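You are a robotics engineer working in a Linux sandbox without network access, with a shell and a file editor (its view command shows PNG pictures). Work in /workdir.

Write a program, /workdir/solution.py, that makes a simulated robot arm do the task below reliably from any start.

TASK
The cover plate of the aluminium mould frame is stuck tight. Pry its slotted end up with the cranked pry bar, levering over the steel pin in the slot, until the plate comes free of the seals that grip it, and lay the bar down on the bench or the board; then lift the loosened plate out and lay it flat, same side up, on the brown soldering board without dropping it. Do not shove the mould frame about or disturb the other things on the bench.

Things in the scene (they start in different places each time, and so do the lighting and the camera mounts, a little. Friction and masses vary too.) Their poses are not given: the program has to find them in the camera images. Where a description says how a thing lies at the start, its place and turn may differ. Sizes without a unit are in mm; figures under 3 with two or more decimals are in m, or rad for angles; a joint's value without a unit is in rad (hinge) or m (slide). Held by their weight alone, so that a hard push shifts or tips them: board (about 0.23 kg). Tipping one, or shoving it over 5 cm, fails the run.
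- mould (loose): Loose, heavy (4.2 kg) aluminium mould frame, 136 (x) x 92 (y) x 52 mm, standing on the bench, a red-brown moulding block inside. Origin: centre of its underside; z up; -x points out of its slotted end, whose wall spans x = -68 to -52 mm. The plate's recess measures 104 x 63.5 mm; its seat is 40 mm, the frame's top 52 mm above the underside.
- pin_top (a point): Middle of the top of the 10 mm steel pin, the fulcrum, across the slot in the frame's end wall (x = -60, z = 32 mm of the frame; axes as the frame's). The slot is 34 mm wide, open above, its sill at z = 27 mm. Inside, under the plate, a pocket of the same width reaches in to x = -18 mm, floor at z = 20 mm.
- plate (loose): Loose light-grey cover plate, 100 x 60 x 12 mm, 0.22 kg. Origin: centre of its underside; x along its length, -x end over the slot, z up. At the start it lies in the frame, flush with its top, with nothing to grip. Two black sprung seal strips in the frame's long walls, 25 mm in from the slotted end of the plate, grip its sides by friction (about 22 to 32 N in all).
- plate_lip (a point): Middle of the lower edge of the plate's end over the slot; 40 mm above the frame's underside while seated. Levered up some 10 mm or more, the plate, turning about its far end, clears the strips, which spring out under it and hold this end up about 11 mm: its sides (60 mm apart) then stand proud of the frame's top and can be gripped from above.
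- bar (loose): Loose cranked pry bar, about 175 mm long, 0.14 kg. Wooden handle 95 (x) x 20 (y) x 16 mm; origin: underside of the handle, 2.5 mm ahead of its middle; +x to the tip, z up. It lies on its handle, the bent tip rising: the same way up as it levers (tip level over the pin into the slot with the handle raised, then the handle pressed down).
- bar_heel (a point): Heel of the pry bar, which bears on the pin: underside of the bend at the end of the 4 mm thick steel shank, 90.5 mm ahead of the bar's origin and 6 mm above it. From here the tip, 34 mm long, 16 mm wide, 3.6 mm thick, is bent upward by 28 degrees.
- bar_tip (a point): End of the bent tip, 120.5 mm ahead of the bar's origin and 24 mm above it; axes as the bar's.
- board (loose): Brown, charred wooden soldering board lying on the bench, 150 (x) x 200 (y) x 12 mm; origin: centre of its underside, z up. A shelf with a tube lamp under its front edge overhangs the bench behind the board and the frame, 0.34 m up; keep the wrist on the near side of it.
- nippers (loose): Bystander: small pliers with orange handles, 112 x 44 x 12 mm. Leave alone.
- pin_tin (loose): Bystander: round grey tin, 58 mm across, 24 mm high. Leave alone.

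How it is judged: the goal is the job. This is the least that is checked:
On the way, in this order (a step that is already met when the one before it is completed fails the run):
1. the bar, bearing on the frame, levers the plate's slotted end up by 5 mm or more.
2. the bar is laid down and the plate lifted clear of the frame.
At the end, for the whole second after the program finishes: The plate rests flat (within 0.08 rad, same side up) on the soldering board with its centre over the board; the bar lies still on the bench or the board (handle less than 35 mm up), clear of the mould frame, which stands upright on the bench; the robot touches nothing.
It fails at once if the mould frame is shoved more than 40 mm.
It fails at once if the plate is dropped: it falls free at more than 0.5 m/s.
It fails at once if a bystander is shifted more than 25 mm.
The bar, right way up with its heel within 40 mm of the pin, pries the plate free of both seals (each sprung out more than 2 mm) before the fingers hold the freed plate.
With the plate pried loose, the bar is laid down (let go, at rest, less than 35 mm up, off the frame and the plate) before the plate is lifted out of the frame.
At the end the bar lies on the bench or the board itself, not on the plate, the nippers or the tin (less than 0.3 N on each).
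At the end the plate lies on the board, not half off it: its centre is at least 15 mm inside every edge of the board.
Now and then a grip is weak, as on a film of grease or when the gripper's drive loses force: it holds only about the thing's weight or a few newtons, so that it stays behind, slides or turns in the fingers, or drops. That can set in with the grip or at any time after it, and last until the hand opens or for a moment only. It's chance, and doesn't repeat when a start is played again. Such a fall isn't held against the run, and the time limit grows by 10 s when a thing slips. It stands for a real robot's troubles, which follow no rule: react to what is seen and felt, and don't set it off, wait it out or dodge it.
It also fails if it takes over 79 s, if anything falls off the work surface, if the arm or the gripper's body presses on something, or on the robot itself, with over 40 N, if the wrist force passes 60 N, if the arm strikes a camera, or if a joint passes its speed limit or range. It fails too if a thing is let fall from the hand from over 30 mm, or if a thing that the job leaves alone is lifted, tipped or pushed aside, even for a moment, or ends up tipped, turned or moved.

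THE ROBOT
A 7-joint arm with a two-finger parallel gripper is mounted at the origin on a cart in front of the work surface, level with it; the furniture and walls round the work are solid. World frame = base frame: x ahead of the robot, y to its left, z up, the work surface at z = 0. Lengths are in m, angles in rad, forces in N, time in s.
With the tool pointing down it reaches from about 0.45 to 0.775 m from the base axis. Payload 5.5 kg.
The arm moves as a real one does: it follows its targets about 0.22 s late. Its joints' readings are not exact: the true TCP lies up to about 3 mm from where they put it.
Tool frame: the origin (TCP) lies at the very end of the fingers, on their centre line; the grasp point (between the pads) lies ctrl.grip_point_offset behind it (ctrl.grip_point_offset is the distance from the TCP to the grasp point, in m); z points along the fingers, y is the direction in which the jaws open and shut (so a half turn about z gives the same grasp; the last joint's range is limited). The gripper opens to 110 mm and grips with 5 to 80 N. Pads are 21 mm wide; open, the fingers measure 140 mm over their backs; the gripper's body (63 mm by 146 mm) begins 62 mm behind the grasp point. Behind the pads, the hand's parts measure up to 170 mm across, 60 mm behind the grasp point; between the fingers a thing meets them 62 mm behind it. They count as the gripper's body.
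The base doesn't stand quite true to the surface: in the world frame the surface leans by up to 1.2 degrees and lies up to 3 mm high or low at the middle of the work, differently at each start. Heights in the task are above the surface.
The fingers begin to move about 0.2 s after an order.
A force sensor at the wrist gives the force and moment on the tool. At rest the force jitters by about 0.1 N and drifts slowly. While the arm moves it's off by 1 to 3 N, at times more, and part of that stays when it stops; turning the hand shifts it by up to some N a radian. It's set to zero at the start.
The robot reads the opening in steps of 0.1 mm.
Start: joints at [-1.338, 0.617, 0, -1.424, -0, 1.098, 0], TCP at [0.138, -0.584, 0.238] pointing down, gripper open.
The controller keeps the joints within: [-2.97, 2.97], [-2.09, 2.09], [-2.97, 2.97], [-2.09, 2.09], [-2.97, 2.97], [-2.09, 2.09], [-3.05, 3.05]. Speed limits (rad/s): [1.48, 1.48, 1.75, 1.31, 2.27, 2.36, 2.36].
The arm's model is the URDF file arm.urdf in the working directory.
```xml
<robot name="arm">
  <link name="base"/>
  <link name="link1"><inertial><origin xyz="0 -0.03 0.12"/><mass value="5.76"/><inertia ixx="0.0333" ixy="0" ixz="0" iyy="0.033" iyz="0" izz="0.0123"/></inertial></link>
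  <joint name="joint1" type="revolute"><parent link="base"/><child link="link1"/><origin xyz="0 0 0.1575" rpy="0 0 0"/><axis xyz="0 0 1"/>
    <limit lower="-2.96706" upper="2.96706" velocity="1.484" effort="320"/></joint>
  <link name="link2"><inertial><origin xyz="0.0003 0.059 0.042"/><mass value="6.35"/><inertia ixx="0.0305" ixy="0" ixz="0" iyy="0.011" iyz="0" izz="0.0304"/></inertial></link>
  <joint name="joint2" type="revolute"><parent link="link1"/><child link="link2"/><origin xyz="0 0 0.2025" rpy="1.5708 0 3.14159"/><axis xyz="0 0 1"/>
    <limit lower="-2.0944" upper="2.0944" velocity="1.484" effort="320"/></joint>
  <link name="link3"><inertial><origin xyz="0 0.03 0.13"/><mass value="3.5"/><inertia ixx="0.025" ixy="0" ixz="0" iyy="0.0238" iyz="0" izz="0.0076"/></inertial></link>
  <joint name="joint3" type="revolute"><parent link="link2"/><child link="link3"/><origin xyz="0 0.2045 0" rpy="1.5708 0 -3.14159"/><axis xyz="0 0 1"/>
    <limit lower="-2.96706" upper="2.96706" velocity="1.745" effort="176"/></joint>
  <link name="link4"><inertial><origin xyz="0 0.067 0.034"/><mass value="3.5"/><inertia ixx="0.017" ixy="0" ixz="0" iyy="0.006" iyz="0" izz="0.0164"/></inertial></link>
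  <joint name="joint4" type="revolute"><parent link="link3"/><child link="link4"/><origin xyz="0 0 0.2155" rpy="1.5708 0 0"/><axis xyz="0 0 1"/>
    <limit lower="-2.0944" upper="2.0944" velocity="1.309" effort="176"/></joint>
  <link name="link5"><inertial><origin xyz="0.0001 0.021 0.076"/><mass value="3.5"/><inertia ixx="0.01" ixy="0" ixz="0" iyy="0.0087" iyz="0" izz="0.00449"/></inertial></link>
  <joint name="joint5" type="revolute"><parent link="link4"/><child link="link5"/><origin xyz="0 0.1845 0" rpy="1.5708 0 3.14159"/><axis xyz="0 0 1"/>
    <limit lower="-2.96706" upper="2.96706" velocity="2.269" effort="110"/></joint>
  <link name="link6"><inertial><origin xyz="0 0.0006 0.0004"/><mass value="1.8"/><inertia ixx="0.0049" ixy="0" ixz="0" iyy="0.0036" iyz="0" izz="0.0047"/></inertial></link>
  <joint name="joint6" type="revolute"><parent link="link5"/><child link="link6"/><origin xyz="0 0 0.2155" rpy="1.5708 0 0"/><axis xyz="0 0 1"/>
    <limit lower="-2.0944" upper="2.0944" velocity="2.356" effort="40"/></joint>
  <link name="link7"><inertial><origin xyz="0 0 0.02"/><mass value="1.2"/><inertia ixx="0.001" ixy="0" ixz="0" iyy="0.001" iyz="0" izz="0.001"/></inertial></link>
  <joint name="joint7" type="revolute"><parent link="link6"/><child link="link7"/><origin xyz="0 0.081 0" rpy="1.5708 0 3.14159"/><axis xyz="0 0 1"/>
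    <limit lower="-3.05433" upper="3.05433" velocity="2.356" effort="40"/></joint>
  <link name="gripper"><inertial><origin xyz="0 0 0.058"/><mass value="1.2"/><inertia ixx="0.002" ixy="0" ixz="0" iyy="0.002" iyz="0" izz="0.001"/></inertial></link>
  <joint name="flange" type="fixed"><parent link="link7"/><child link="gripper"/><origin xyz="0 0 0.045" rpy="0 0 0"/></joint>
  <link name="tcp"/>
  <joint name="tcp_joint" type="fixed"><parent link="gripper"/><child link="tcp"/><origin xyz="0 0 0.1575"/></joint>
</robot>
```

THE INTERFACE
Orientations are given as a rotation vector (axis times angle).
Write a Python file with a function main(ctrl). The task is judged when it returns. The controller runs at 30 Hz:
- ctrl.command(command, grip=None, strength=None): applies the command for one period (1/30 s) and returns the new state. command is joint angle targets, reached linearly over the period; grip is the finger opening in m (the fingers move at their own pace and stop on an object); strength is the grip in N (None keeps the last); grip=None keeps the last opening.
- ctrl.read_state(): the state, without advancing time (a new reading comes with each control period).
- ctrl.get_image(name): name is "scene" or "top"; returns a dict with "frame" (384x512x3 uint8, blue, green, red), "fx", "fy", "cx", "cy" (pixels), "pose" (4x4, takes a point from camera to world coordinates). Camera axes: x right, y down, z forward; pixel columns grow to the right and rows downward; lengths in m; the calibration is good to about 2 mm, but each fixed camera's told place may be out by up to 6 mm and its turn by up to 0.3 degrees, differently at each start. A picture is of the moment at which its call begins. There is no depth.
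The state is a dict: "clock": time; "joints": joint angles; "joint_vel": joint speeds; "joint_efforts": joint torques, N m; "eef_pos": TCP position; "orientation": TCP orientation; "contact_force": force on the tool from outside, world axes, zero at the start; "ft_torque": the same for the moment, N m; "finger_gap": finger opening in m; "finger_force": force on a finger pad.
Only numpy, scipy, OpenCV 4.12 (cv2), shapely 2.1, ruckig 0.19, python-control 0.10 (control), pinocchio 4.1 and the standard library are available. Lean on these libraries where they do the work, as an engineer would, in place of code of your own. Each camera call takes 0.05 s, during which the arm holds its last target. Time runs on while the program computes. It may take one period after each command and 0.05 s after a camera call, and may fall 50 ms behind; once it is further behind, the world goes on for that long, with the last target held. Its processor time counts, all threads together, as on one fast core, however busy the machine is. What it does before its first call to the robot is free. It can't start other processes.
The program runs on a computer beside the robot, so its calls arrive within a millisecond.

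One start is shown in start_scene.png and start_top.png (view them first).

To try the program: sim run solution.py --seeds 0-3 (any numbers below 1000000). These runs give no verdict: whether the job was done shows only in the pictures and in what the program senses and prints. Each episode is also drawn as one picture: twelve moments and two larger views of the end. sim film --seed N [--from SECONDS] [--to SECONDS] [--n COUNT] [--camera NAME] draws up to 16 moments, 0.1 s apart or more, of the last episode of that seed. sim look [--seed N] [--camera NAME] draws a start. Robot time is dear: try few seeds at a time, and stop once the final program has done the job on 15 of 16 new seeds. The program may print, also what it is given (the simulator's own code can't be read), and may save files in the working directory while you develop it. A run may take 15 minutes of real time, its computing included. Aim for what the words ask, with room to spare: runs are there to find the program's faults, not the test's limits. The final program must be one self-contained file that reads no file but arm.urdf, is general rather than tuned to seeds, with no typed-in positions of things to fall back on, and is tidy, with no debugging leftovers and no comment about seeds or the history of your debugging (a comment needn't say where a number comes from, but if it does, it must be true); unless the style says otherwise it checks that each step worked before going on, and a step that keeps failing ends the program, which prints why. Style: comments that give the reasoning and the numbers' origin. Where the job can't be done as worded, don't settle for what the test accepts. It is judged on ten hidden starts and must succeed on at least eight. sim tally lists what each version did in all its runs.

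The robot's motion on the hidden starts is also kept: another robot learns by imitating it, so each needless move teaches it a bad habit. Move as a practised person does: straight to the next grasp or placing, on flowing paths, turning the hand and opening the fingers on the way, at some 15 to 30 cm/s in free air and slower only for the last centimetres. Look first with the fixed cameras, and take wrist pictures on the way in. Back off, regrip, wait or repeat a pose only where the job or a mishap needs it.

View /workdir/start_scene.png

View /workdir/start_top.png

```bash
cd /workdir; ls -la; sim --help; nproc; which python python3; python3 -c "import cv2,pinocchio,scipy;print('ok')"; python3 -c "import matplotlib"
```

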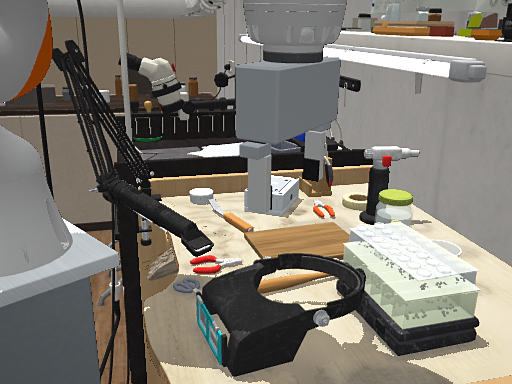

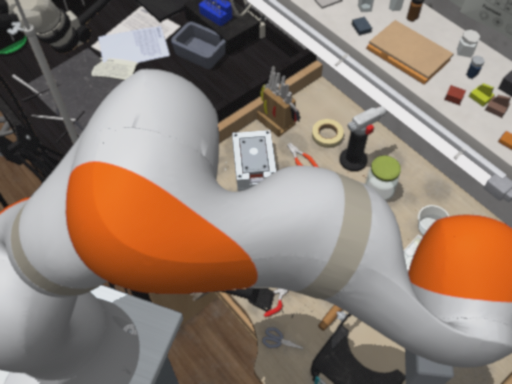

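```text
total 556
drwxr-xr-x  3 agent agent   4096 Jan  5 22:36 .
drwxr-xr-x 23 root  root    4096 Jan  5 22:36 ..
-rw-r--r--  1 agent agent   3287 Jan  1  1970 arm.urdf
drwxr-xr-x  2 agent agent   4096 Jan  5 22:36 pics
-rw-r--r--  1 agent agent 302751 Jan  1  1970 start_scene.png
-rw-r--r--  1 agent agent 246358 Jan  1  1970 start_top.png
usage: sim [-h] {run,look,film,tally} ...

positional arguments:
  {run,look,film,tally}

options:
  -h, --help            show this help message and exit
4
/bin/python
/bin/python3
ok
```

```bash
cd /workdir; for c in run look film tally; do sim $c --help; done; ls pics; cat > probe.py <<'E'
import numpy as np, cv2, pickle
def main(ctrl):
    s=ctrl.read_state(); print(s, ctrl.grip_point_offset, [a for a in dir(ctrl) if not a.startswith('_')])
    for n in ('scene','top'):
        im=ctrl.get_image(n); print(n,{k:v for k,v in im.items() if k!='frame'})
E
sim run probe.py --seeds 0; for i in 1 2 3; do sim look --seed $i; done
```

```text
usage: sim run [-h] [--seeds SEEDS] [--film] program

positional arguments:
  program

options:
  -h, --help     show this help message and exit
  --seeds SEEDS
  --film
usage: sim look [-h] [--seed SEED] [--camera CAMERA]

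options:
  -h, --help       show this help message and exit
  --seed SEED
  --camera CAMERA
usage: sim film [-h] [--seed SEED] [--from START] [--to STOP] [--n N]
                [--camera CAMERA]

options:
  -h, --help       show this help message and exit
  --seed SEED
  --from START
  --to STOP
  --n N
  --camera CAMERA
usage: sim tally [-h] [program]

positional arguments:
  program

options:
  -h, --help  show this help message and exit
seed 0: ran (1.4 s)
  peaks (forces smoothed over 0.04 s; joint_speed as a share of its limit): {'wrist_N': 0.02, 'joint_speed': 0.0}
  printed:
    {'clock': 0.0, 'joints': array([-1.33800127e+00,  6.17299495e-01,  2.32425145e-06, -1.42439910e+00,
           -1.24658161e-07,  1.09829495e+00,  2.10793004e-06]), 'joint_vel': array([-0.0014501 , -0.00068517, -0.00120641, -0.00053067,  0.00107481,
            0.00188601,  0.00013054]), 'joint_efforts': array([-1.17803646e-01, -5.98414336e+01, -5.05861083e-01,  2.49579883e+01,
           -6.33080721e-01, -5.43127301e-02,  7.66312071e-03]), 'eef_pos': array([ 0.13842651, -0.58384202,  0.23751087]), 'orientation': array([ 1.94764465e+00,  2.46341173e+00, -1.55572469e-03]), 'contact_force': array([0., 0., 0.]), 'ft_torque': array([-0.00189183, -0.0012237 , -0.00284561]), 'finger_force': 0.0, 'finger_gap': 0.11055000000000001} 0.0125 ['Unreachable', 'command', 'get_image', 'grip_point_offset', 'read_state']
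    scene {'fx': 505.2796534924118, 'fy': 505.2796534924118, 'cx': 258.58731817885405, 'cy': 192.62881786024315, 'pose': array([[ 0.70173571, -0.24207199,  0.67005086, -0.25621766],
           [-0.71134676, -0.18605081,  0.67776905, -0.95161801],
           [-0.0394054 , -0.95225325, -0.30275562,  0.37926007],
           [ 0.        ,  0.        ,  0.        ,  1.        ]])}
    top {'fx': 587.2546328377304, 'fy': 587.2546328377304, 'cx': 258.4200126126921, 'cy': 178.53453024378504, 'pose': array([[ 0.34672002, -0.77935712,  0.52190775, -0.20709423],
           [-0.93793773, -0.28356001,  0.19966607, -0.46713227],
           [-0.007619  , -0.5587452 , -0.82930438,  1.14979788],
           [ 0.        ,  0.        ,  0.        ,  1.        ]])}
1 run
picture: /workdir/pics/look_1.png
picture: /workdir/pics/look_2.png
picture: /workdir/pics/look_3.png
```

View /workdir/pics/look_1.png

View /workdir/pics/look_2.png

View /workdir/pics/look_3.png

```bash
cd /workdir; ls pics; sim look --seed 1 --camera xx; python3 -c "
import cv2
print(cv2.imread('pics/look_1.png').shape)"
```

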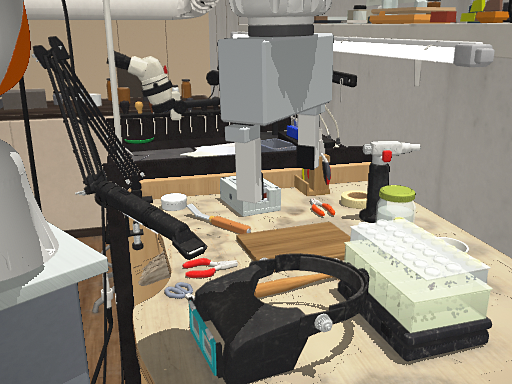

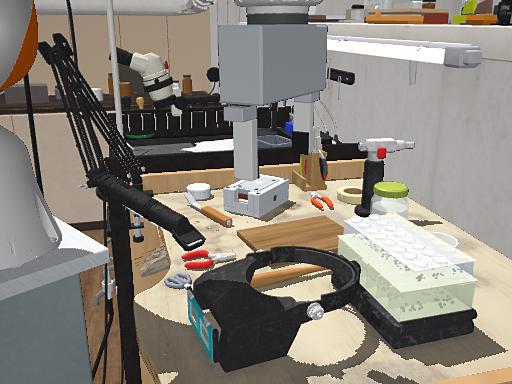

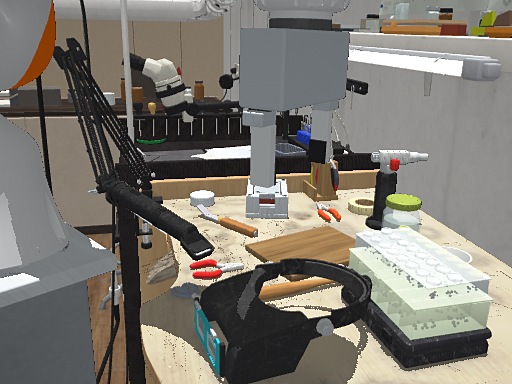

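```text
look_1.png
look_2.png
look_3.png
(384, 512, 3)
refused: cameras: scene, top
```

```bash
cd /workdir; mkdir -p data; cat > probe.py <<'E'
import numpy as np, cv2, pickle, os
def main(ctrl):
    s=ctrl.read_state(); q0=s['joints'].copy(); rec=[]
    def snap():
        rec.append(dict(state=ctrl.read_state(), scene=ctrl.get_image('scene'), top=ctrl.get_image('top')))
    snap()
    q=q0.copy()
    for a in (-0.9,-0.6,-0.4,-0.2):
        q1=q.copy(); q1[0]=a
        for t in np.linspace(0,1,30):
            ctrl.command(q+(q1-q)*(3*t*t-2*t**3))
        for _ in range(12): ctrl.command(q1)
        q=q1; snap()
    n=len(os.listdir('data'))
    pickle.dump(rec,open('data/sweep_%.4f.pkl'%rec[0]['top']['fx'],'wb')); print(rec[0]['top']['fx'])
E
sim run probe.py --seeds 0-3; ls data pics
```

```text
seed 0: ran (7.4 s)
  peaks (forces smoothed over 0.04 s; joint_speed as a share of its limit): {'wrist_N': 2.59, 'joint_speed': 0.43}
  printed:
    587.2546328377304
seed 1: ran (7.4 s)
  peaks (forces smoothed over 0.04 s; joint_speed as a share of its limit): {'wrist_N': 2.58, 'joint_speed': 0.43}
  printed:
    587.2546328377304
seed 2: ran (7.4 s)
  peaks (forces smoothed over 0.04 s; joint_speed as a share of its limit): {'wrist_N': 2.59, 'joint_speed': 0.43}
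  printed:
    587.2546328377304
seed 3: ran (7.4 s)
  peaks (forces smoothed over 0.04 s; joint_speed as a share of its limit): {'wrist_N': 2.59, 'joint_speed': 0.43}
  printed:
    587.2546328377304
seed 0 drawn, picture: /workdir/pics/film_5_0.png
seed 1 drawn, picture: /workdir/pics/film_5_1.png
seed 2 drawn, picture: /workdir/pics/film_5_2.png
seed 3 drawn, picture: /workdir/pics/film_5_3.png
4 run
data:
sweep_587.2546.pkl

pics:
film_5_0.png
film_5_1.png
film_5_2.png
film_5_3.png
look_1.png
look_2.png
look_3.png
```

```bash
cd /workdir; python3 -c "
import pickle,cv2,numpy as np
r=pickle.load(open('data/sweep_587.2546.pkl','rb'))
a=np.vstack([np.hstack([x[c]['frame'] for x in r[1:]]) for c in ('top','scene')])
cv2.imwrite('pics/a.png',a)
for x in r: print(x['state']['eef_pos'],x['state']['contact_force'])
"
```

View /workdir/pics/a.png

View /workdir/pics/film_5_3.png

```text
[ 0.13842591 -0.58384021  0.23750953] [0. 0. 0.]
[ 0.37203997 -0.47076546  0.23751099] [0.28617167 0.17343447 0.0313499 ]
[ 0.49475829 -0.33947888  0.23750999] [-0.21504187  0.33481629 -0.03605665]
[ 0.55244686 -0.23416635  0.23750982] [ 0.2685639   0.32116574 -0.02388149]
[ 0.58795683 -0.11974353  0.23750938] [-0.59085691  0.35972837  0.17990995]
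```

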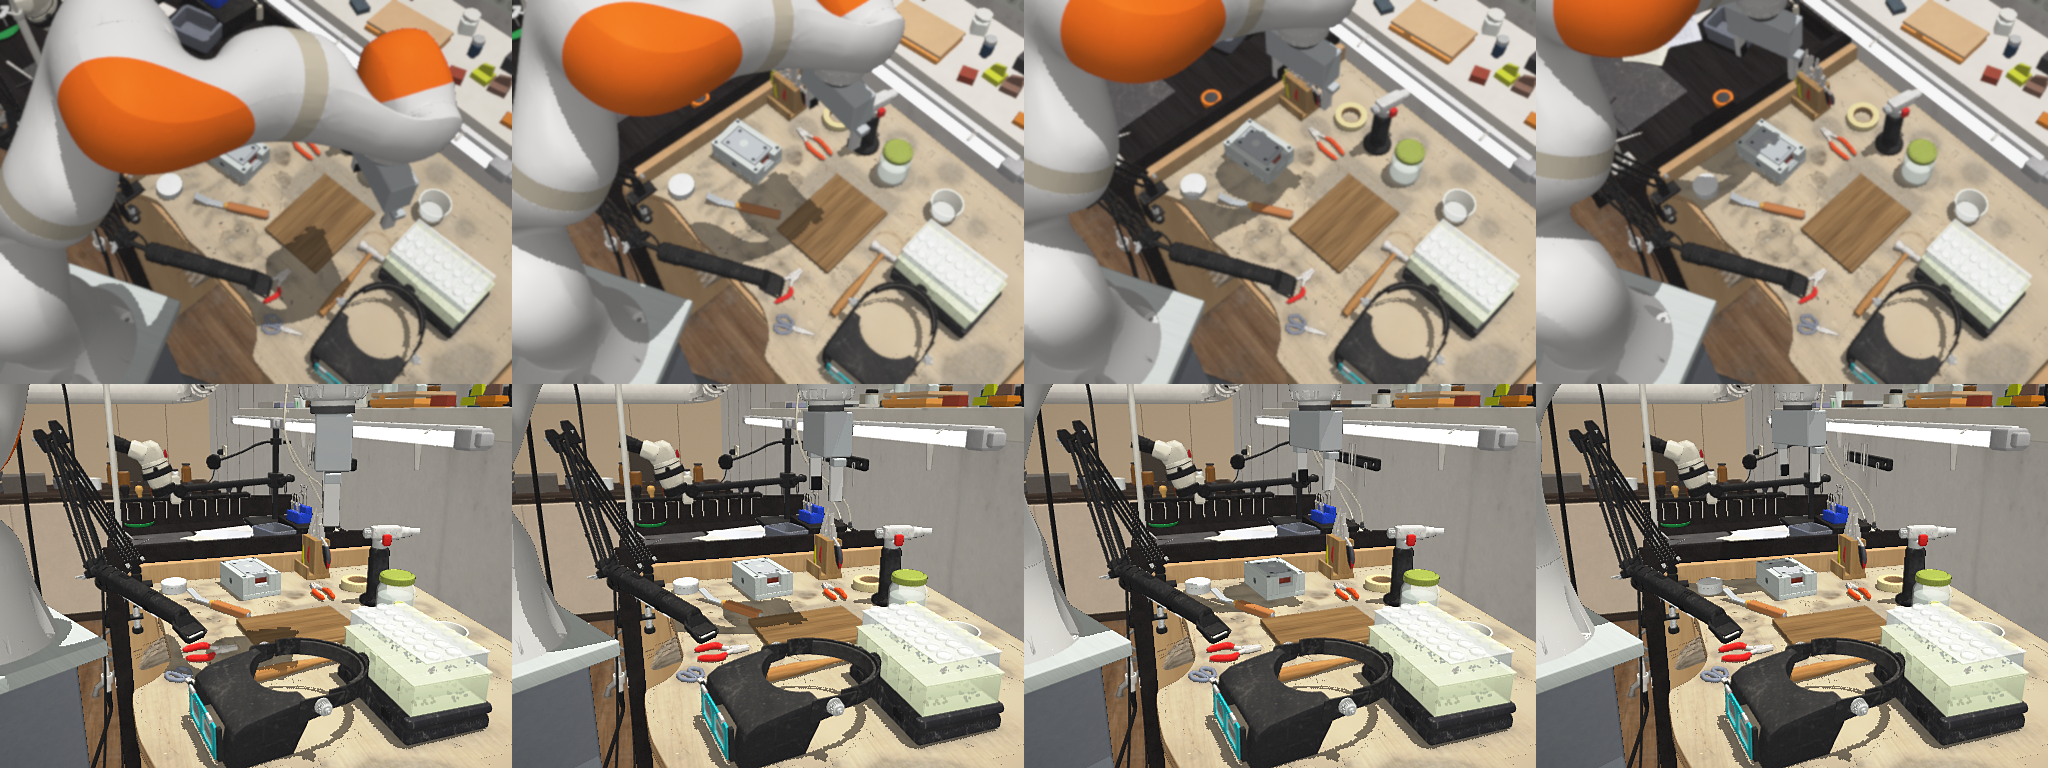

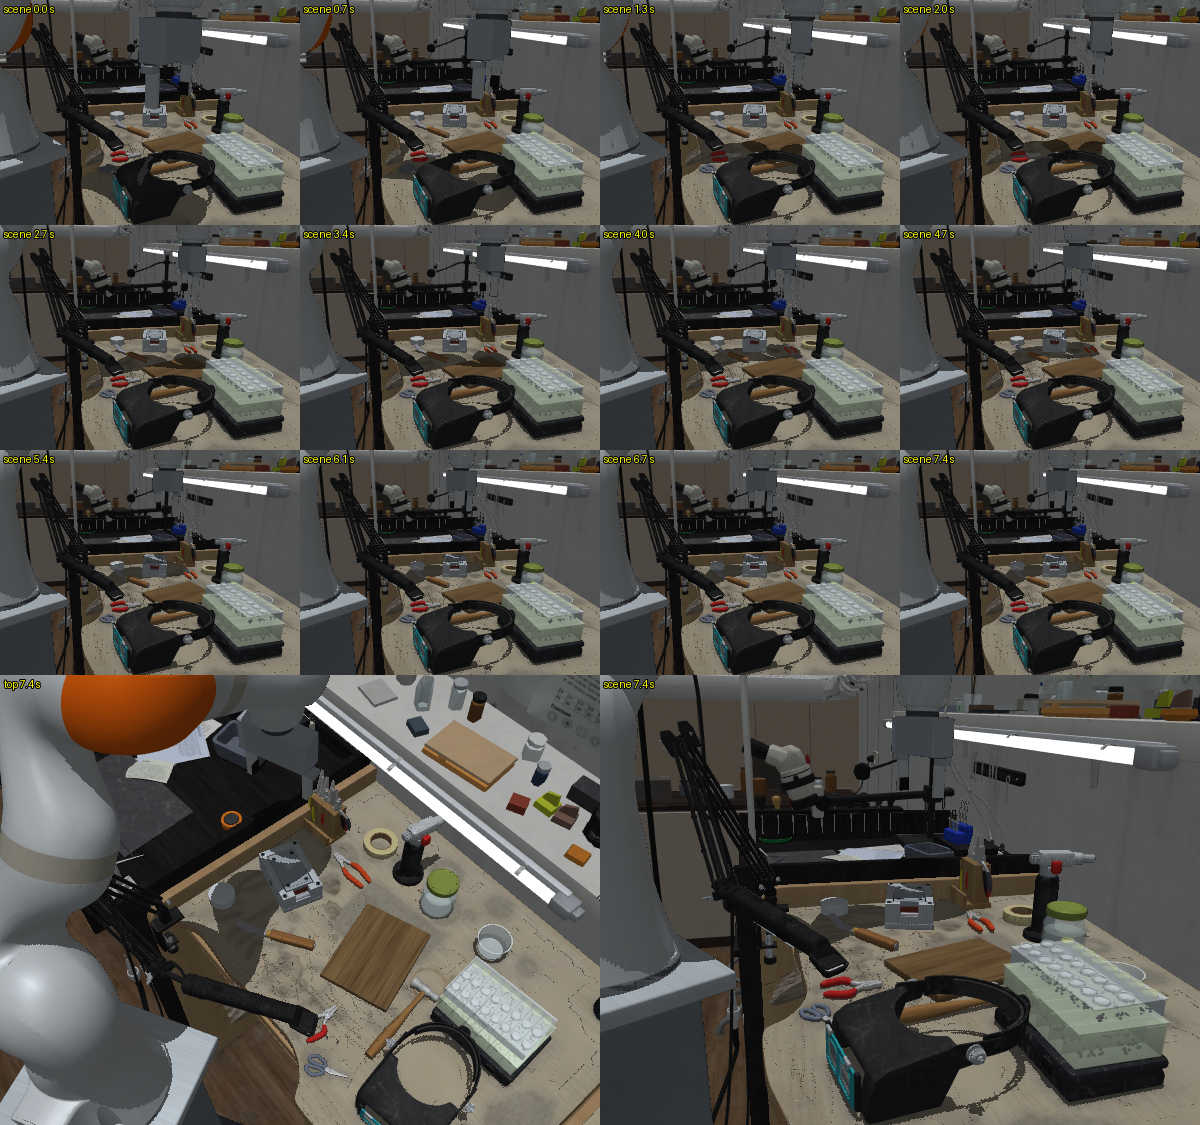

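```bash
cd /workdir; rm data/*; cat > probe.py <<'E'
import numpy as np, cv2, pickle, os
def main(ctrl):
    s=ctrl.read_state(); q0=s['joints'].copy(); rec=[]
    def snap():
        rec.append(dict(state=ctrl.read_state(), scene=ctrl.get_image('scene'), top=ctrl.get_image('top')))
    snap()
    q=q0.copy()
    for a in (-0.72,-0.55):
        q1=q.copy(); q1[0]=a
        for t in np.linspace(0,1,30 if a<-.7 else 12):
            ctrl.command(q+(q1-q)*(3*t*t-2*t**3))
        for _ in range(10): ctrl.command(q1)
        q=q1; snap()
    k='%05d'%(abs(rec[0]['top']['pose'][0,3])*1e7%1e5)
    pickle.dump(rec,open('data/sweep_%s.pkl'%k,'wb')); print('KEY',k)
E
sim run probe.py --seeds 0-9 > log.txt; python3 - <<'E'
import re,os
t=open('log.txt').read()
for s,k in re.findall(r'seed (\d+): ran.*?KEY (\d+)',t,re.S): os.rename(f'data/sweep_{k}.pkl',f'data/s{s}.pkl')
import pickle,cv2,numpy as np
T=[];S=[]
for s in range(10):
    r=pickle.load(open(f'data/s{s}.pkl','rb'))
    T.append(cv2.resize(r[2]['top']['frame'][80:290,130:400],None,fx=1.5,fy=1.5,interpolation=cv2.INTER_CUBIC))
    S.append(cv2.resize(r[2]['scene']['frame'][150:290,130:400],None,fx=1.5,fy=1.5,interpolation=cv2.INTER_CUBIC))
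    print(r[2]['top']['pose'][:3,3],r[2]['scene']['pose'][:3,3], r[2]['scene']['cx'],r[2]['top']['cx'])
cv2.imwrite('pics/a.png',np.vstack([np.hstack(T[:5]),np.hstack(S[:5]),np.hstack(T[5:]),np.hstack(S[5:])]))
E
```

View /workdir/pics/a.png

```text
[-0.20709423 -0.46713227  1.14979788] [-0.25621766 -0.95161801  0.37926007] 258.58731817885405 258.4200126126921
[-0.18866102 -0.46375052  1.15625832] [-0.23366477 -0.92853795  0.39943916] 258.58731817885405 258.4200126126921
[-0.22556276 -0.48877747  1.16730635] [-0.26237485 -0.95301081  0.37974043] 258.58731817885405 258.4200126126921
[-0.22922375 -0.47964045  1.15143524] [-0.25912428 -0.93819994  0.37646924] 258.58731817885405 258.4200126126921
[-0.19204526 -0.4627556   1.1533664 ] [-0.24006644 -0.92369653  0.42258968] 258.58731817885405 258.4200126126921
[-0.23067007 -0.48670974  1.1666658 ] [-0.24930995 -0.92620644  0.37301577] 258.58731817885405 258.4200126126921
[-0.20652471 -0.48944168  1.18379711] [-0.23268963 -0.92092512  0.41978512] 258.58731817885405 258.4200126126921
[-0.21705846 -0.47455804  1.13286281] [-0.27378079 -0.94674632  0.3641403 ] 258.58731817885405 258.4200126126921
[-0.22411828 -0.45822625  1.16856403] [-0.26837774 -0.92721337  0.41068945] 258.58731817885405 258.4200126126921
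[-0.21771709 -0.46302388  1.17930224] [-0.25454598 -0.91238071  0.39899594] 258.58731817885405 258.4200126126921
```

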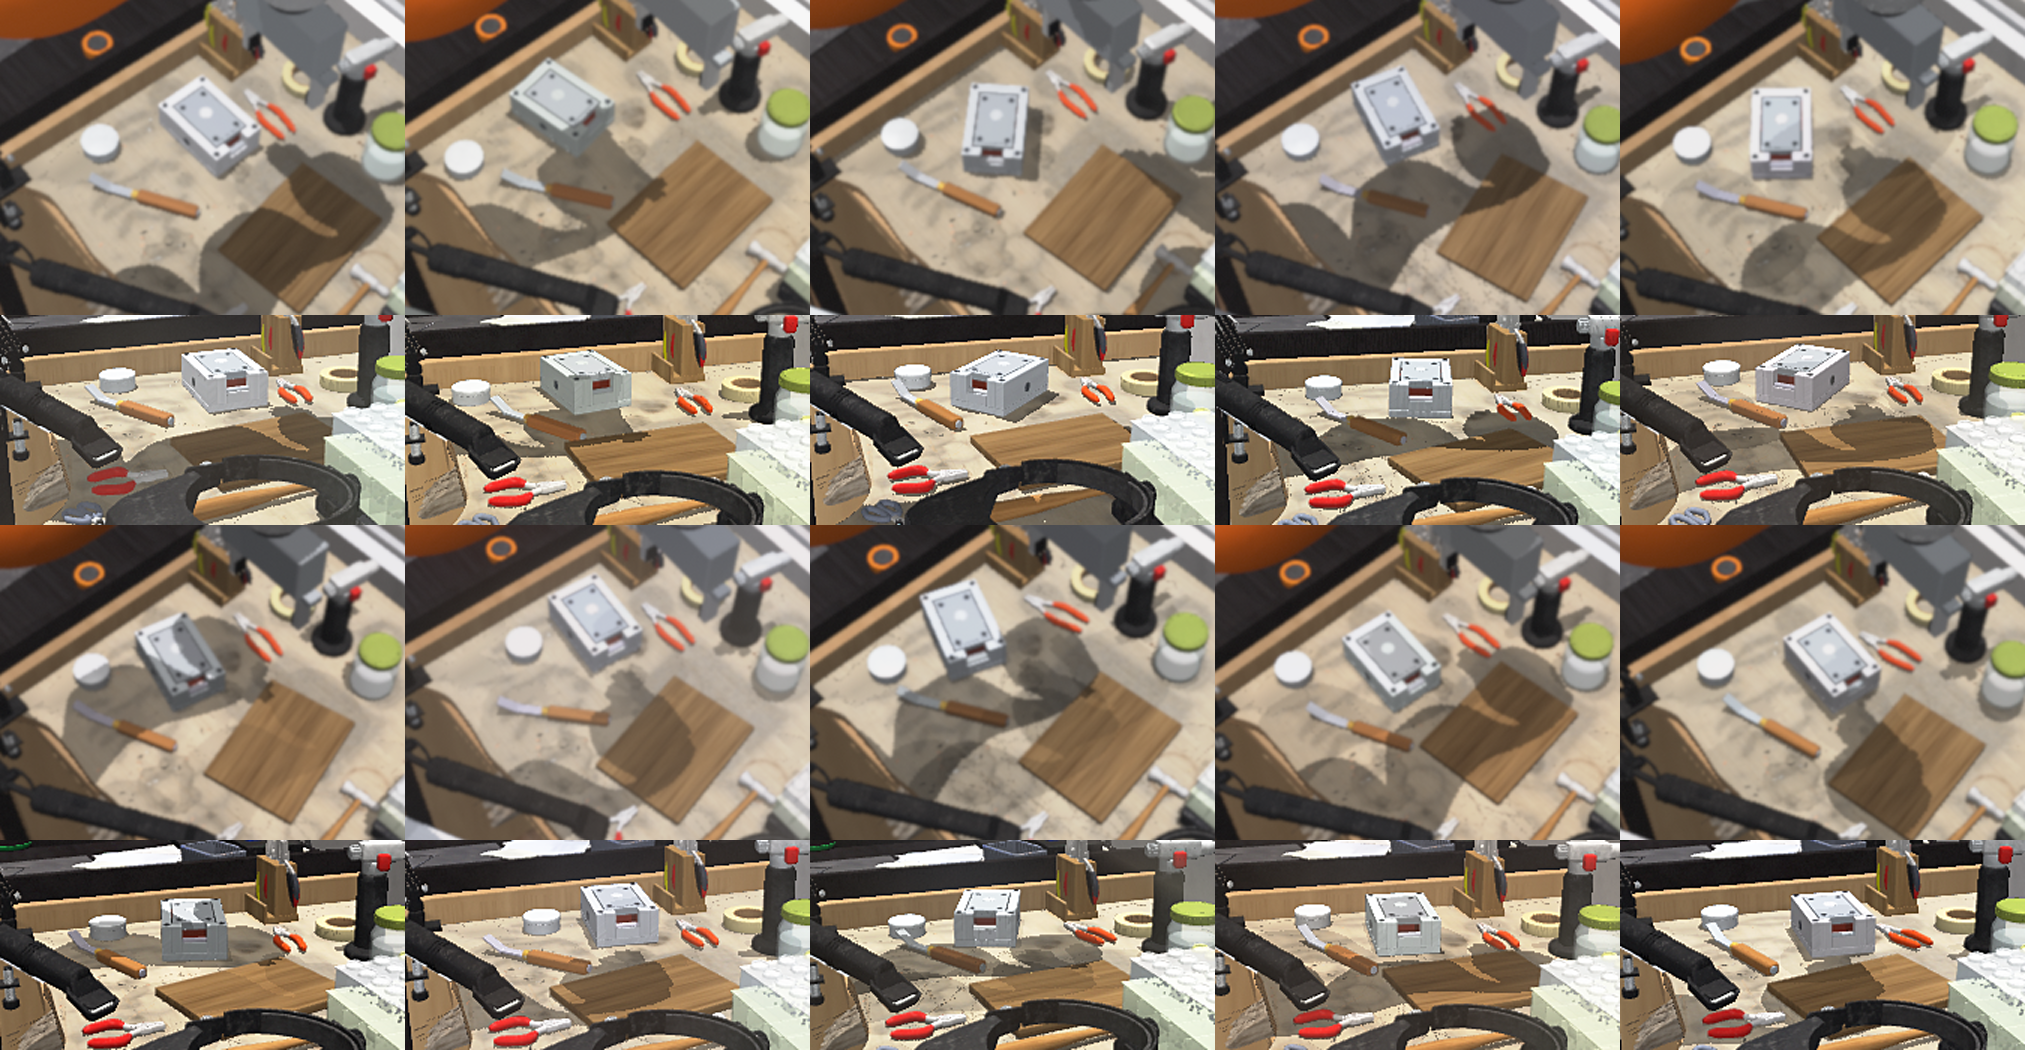

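```bash
cd /workdir; cat > util.py <<'E'
import pickle,cv2,numpy as np
def load(s): return pickle.load(open(f'data/s{s}.pkl','rb'))
def proj(im,P):
    T=im['pose']; c=(np.asarray(P)-T[:3,3])@T[:3,:3]
    return np.stack([im['fx']*c[...,0]/c[...,2]+im['cx'],im['fy']*c[...,1]/c[...,2]+im['cy']],-1)
def back(im,uv,z):
    T=im['pose']; d=T[:3,:3]@np.array([(uv[0]-im['cx'])/im['fx'],(uv[1]-im['cy'])/im['fy'],1])
    return T[:3,3]+d*(z-T[2,3])/d[2]
def ortho(im,x0,x1,y0,y1,z,res):
    X,Y=np.meshgrid(np.arange(x0,x1,res),np.arange(y1,y0,-res))
    uv=proj(im,np.stack([X,Y,0*X+z],-1)).astype('f4')
    return cv2.remap(im['frame'],uv[...,0],uv[...,1],cv2.INTER_CUBIC)
E
python3 - <<'E'
from util import *
o=[]
for s in (0,1):
    r=load(s); a=ortho(r[2]['top'],0.05,0.95,-0.7,0.2,0,0.001)
    for k in range(9):
        cv2.line(a,(50+k*100,0),(50+k*100,900),(0,255,0),1); cv2.putText(a,'%.1f'%(0.1+k*.1),(50+k*100,12),0,.5,(0,255,255))
        cv2.line(a,(0,k*100),(900,k*100),(0,255,0),1); cv2.putText(a,'%.1f'%(0.2-k*.1),(0,k*100),0,.5,(0,255,255))
    o.append(a[:900,:900])
cv2.imwrite('pics/a.png',np.hstack(o))
T=[];S=[]
for s,(u,v),(a,b) in ((0,(270,165),(280,193)),(2,(255,166),(257,196)),(4,(238,168),(252,192))):
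    r=load(s)
    T.append(cv2.resize(r[2]['top']['frame'][v-40:v+40,u-40:u+40],None,fx=8,fy=8,interpolation=cv2.INTER_CUBIC))
    S.append(cv2.resize(r[2]['scene']['frame'][b-30:b+30,a-40:a+40],None,fx=8,fy=8,interpolation=cv2.INTER_NEAREST))
cv2.imwrite('pics/b.png',np.vstack([np.hstack(T),np.hstack(S)]))
E
```

View /workdir/pics/a.png

View /workdir/pics/b.png

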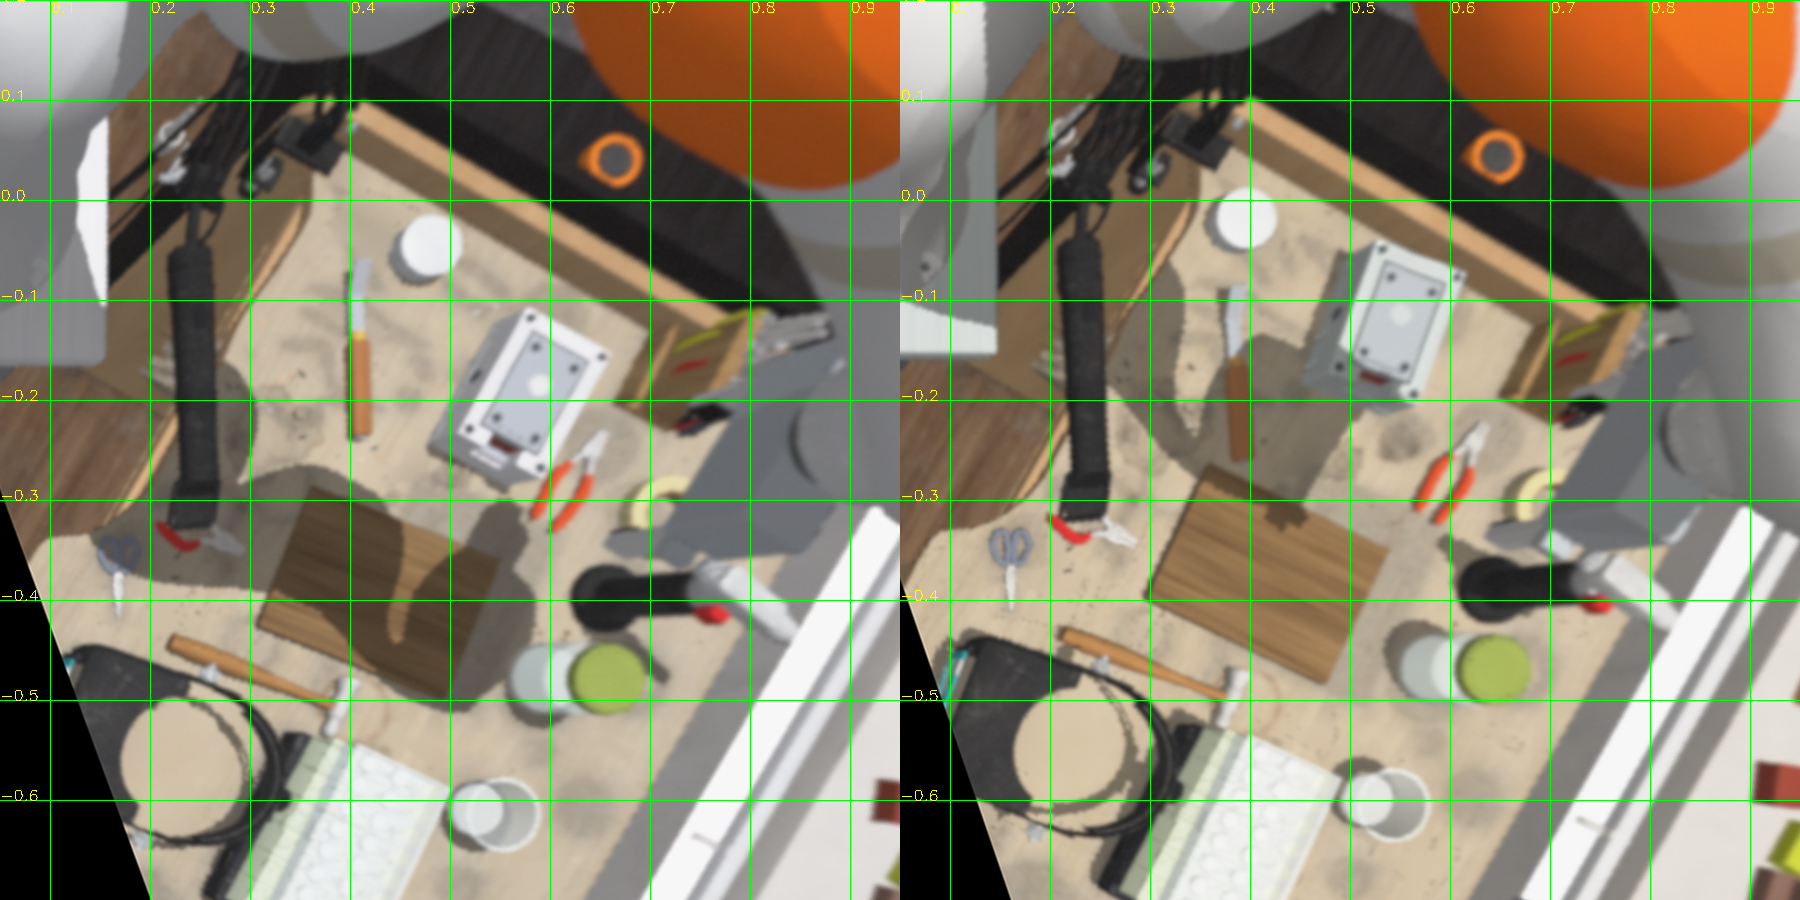

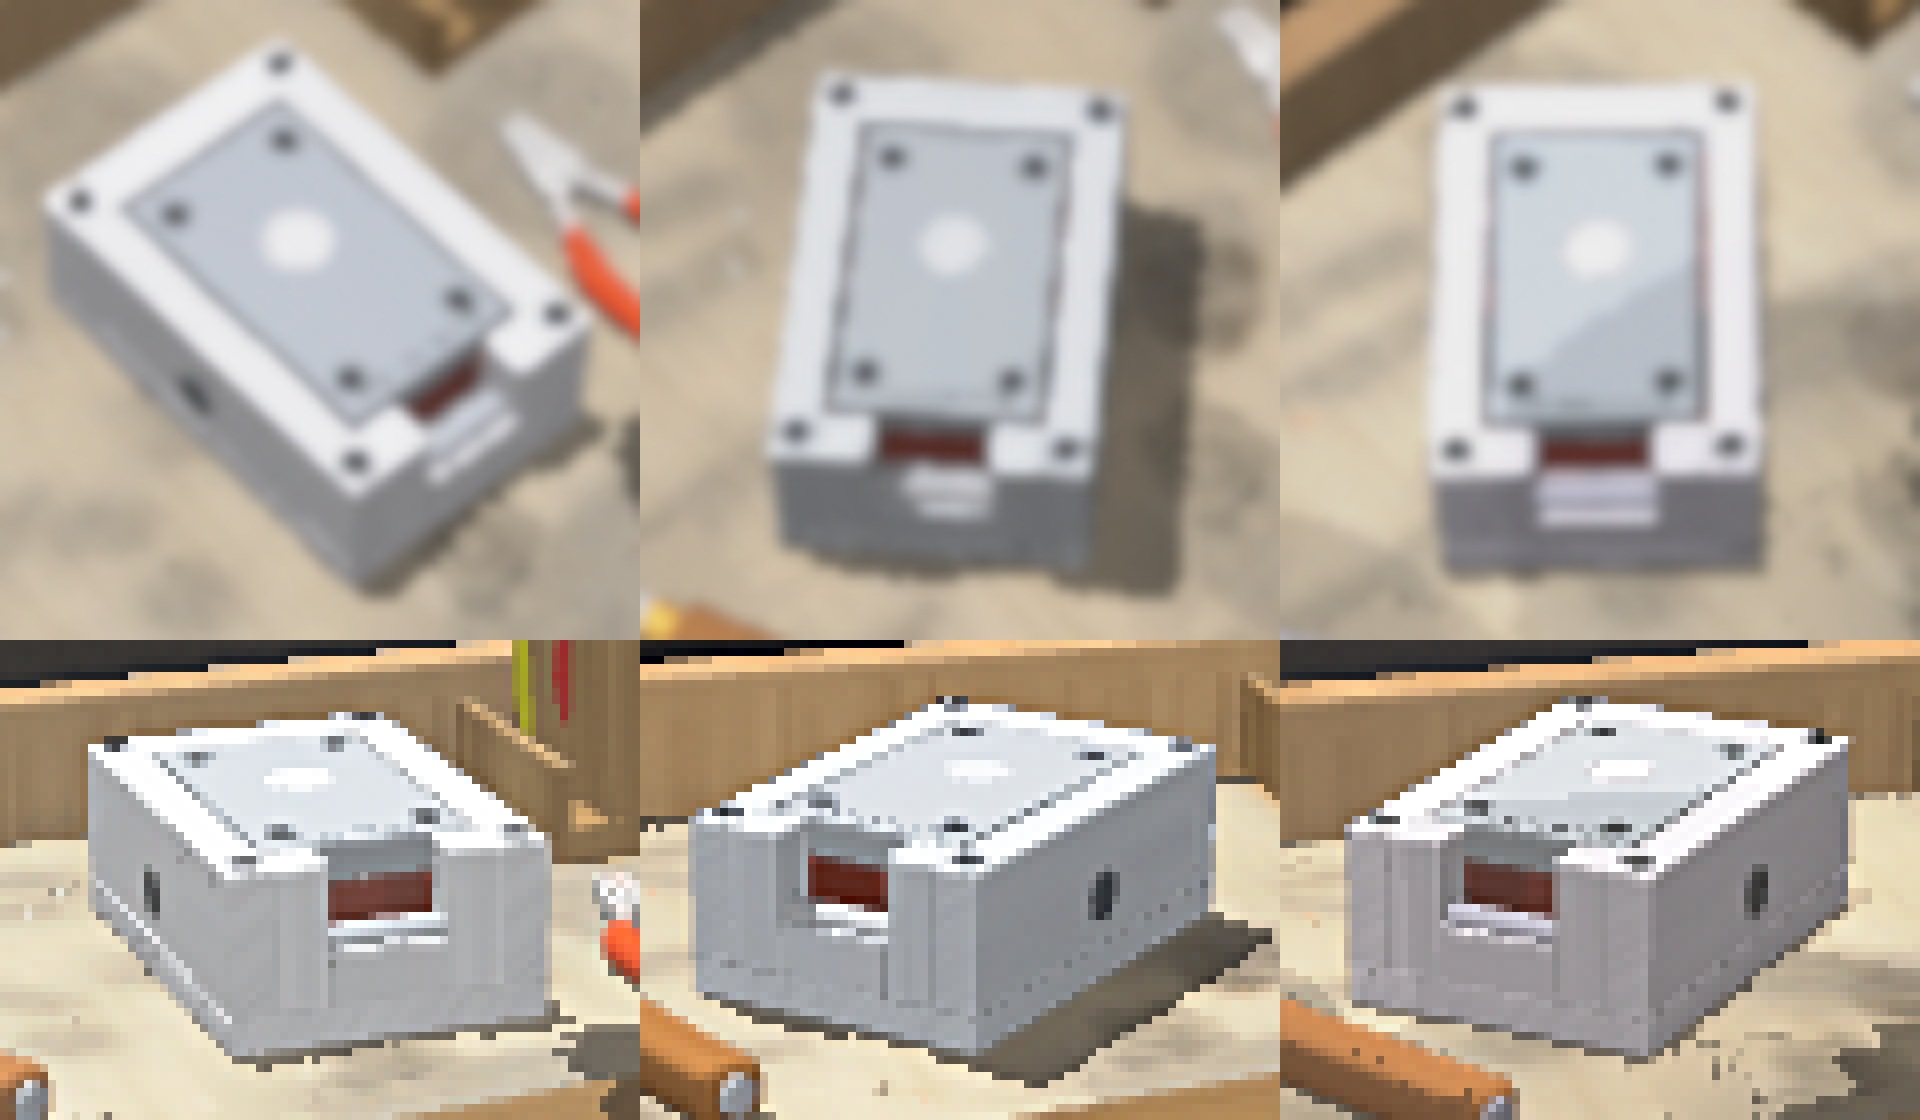

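```bash
cd /workdir; python3 - <<'E'
from util import *
from scipy.spatial.transform import Rotation as R
o=[]
def crop(im,P,h,S=480):
    u,v=proj(im,P); k=S/(2*h)
    M=np.array([[k,0,S/2-k*u],[0,k,S/2-k*v]])
    return cv2.warpAffine(im['frame'],M,(S,S),flags=cv2.INTER_CUBIC)
rows=[]
for s in (0,4):
    r=load(s); o=[]
    for i,c,h in ((0,'scene',110),(2,'scene',60),(1,'top',60),(2,'top',60)):
        o.append(crop(r[i][c],r[i]['state']['eef_pos']+[0,0,.08],h))
    rows.append(np.hstack(o))
o=[]
for s in (0,9):
    r=load(s)
    for c in('scene','top'): o.append(crop(r[2][c],[.39,-.16,.01],48))
rows.append(np.hstack(o))
cv2.imwrite('pics/a.png',np.vstack(rows))
cv2.imwrite('pics/b.png',np.vstack([np.hstack([load(s)[i]['top']['frame'][60:300,100:480] for s in range(k,k+5)]) for i in (0,1) for k in (0,5)]))
E
```

View /workdir/pics/a.png

View /workdir/pics/b.png

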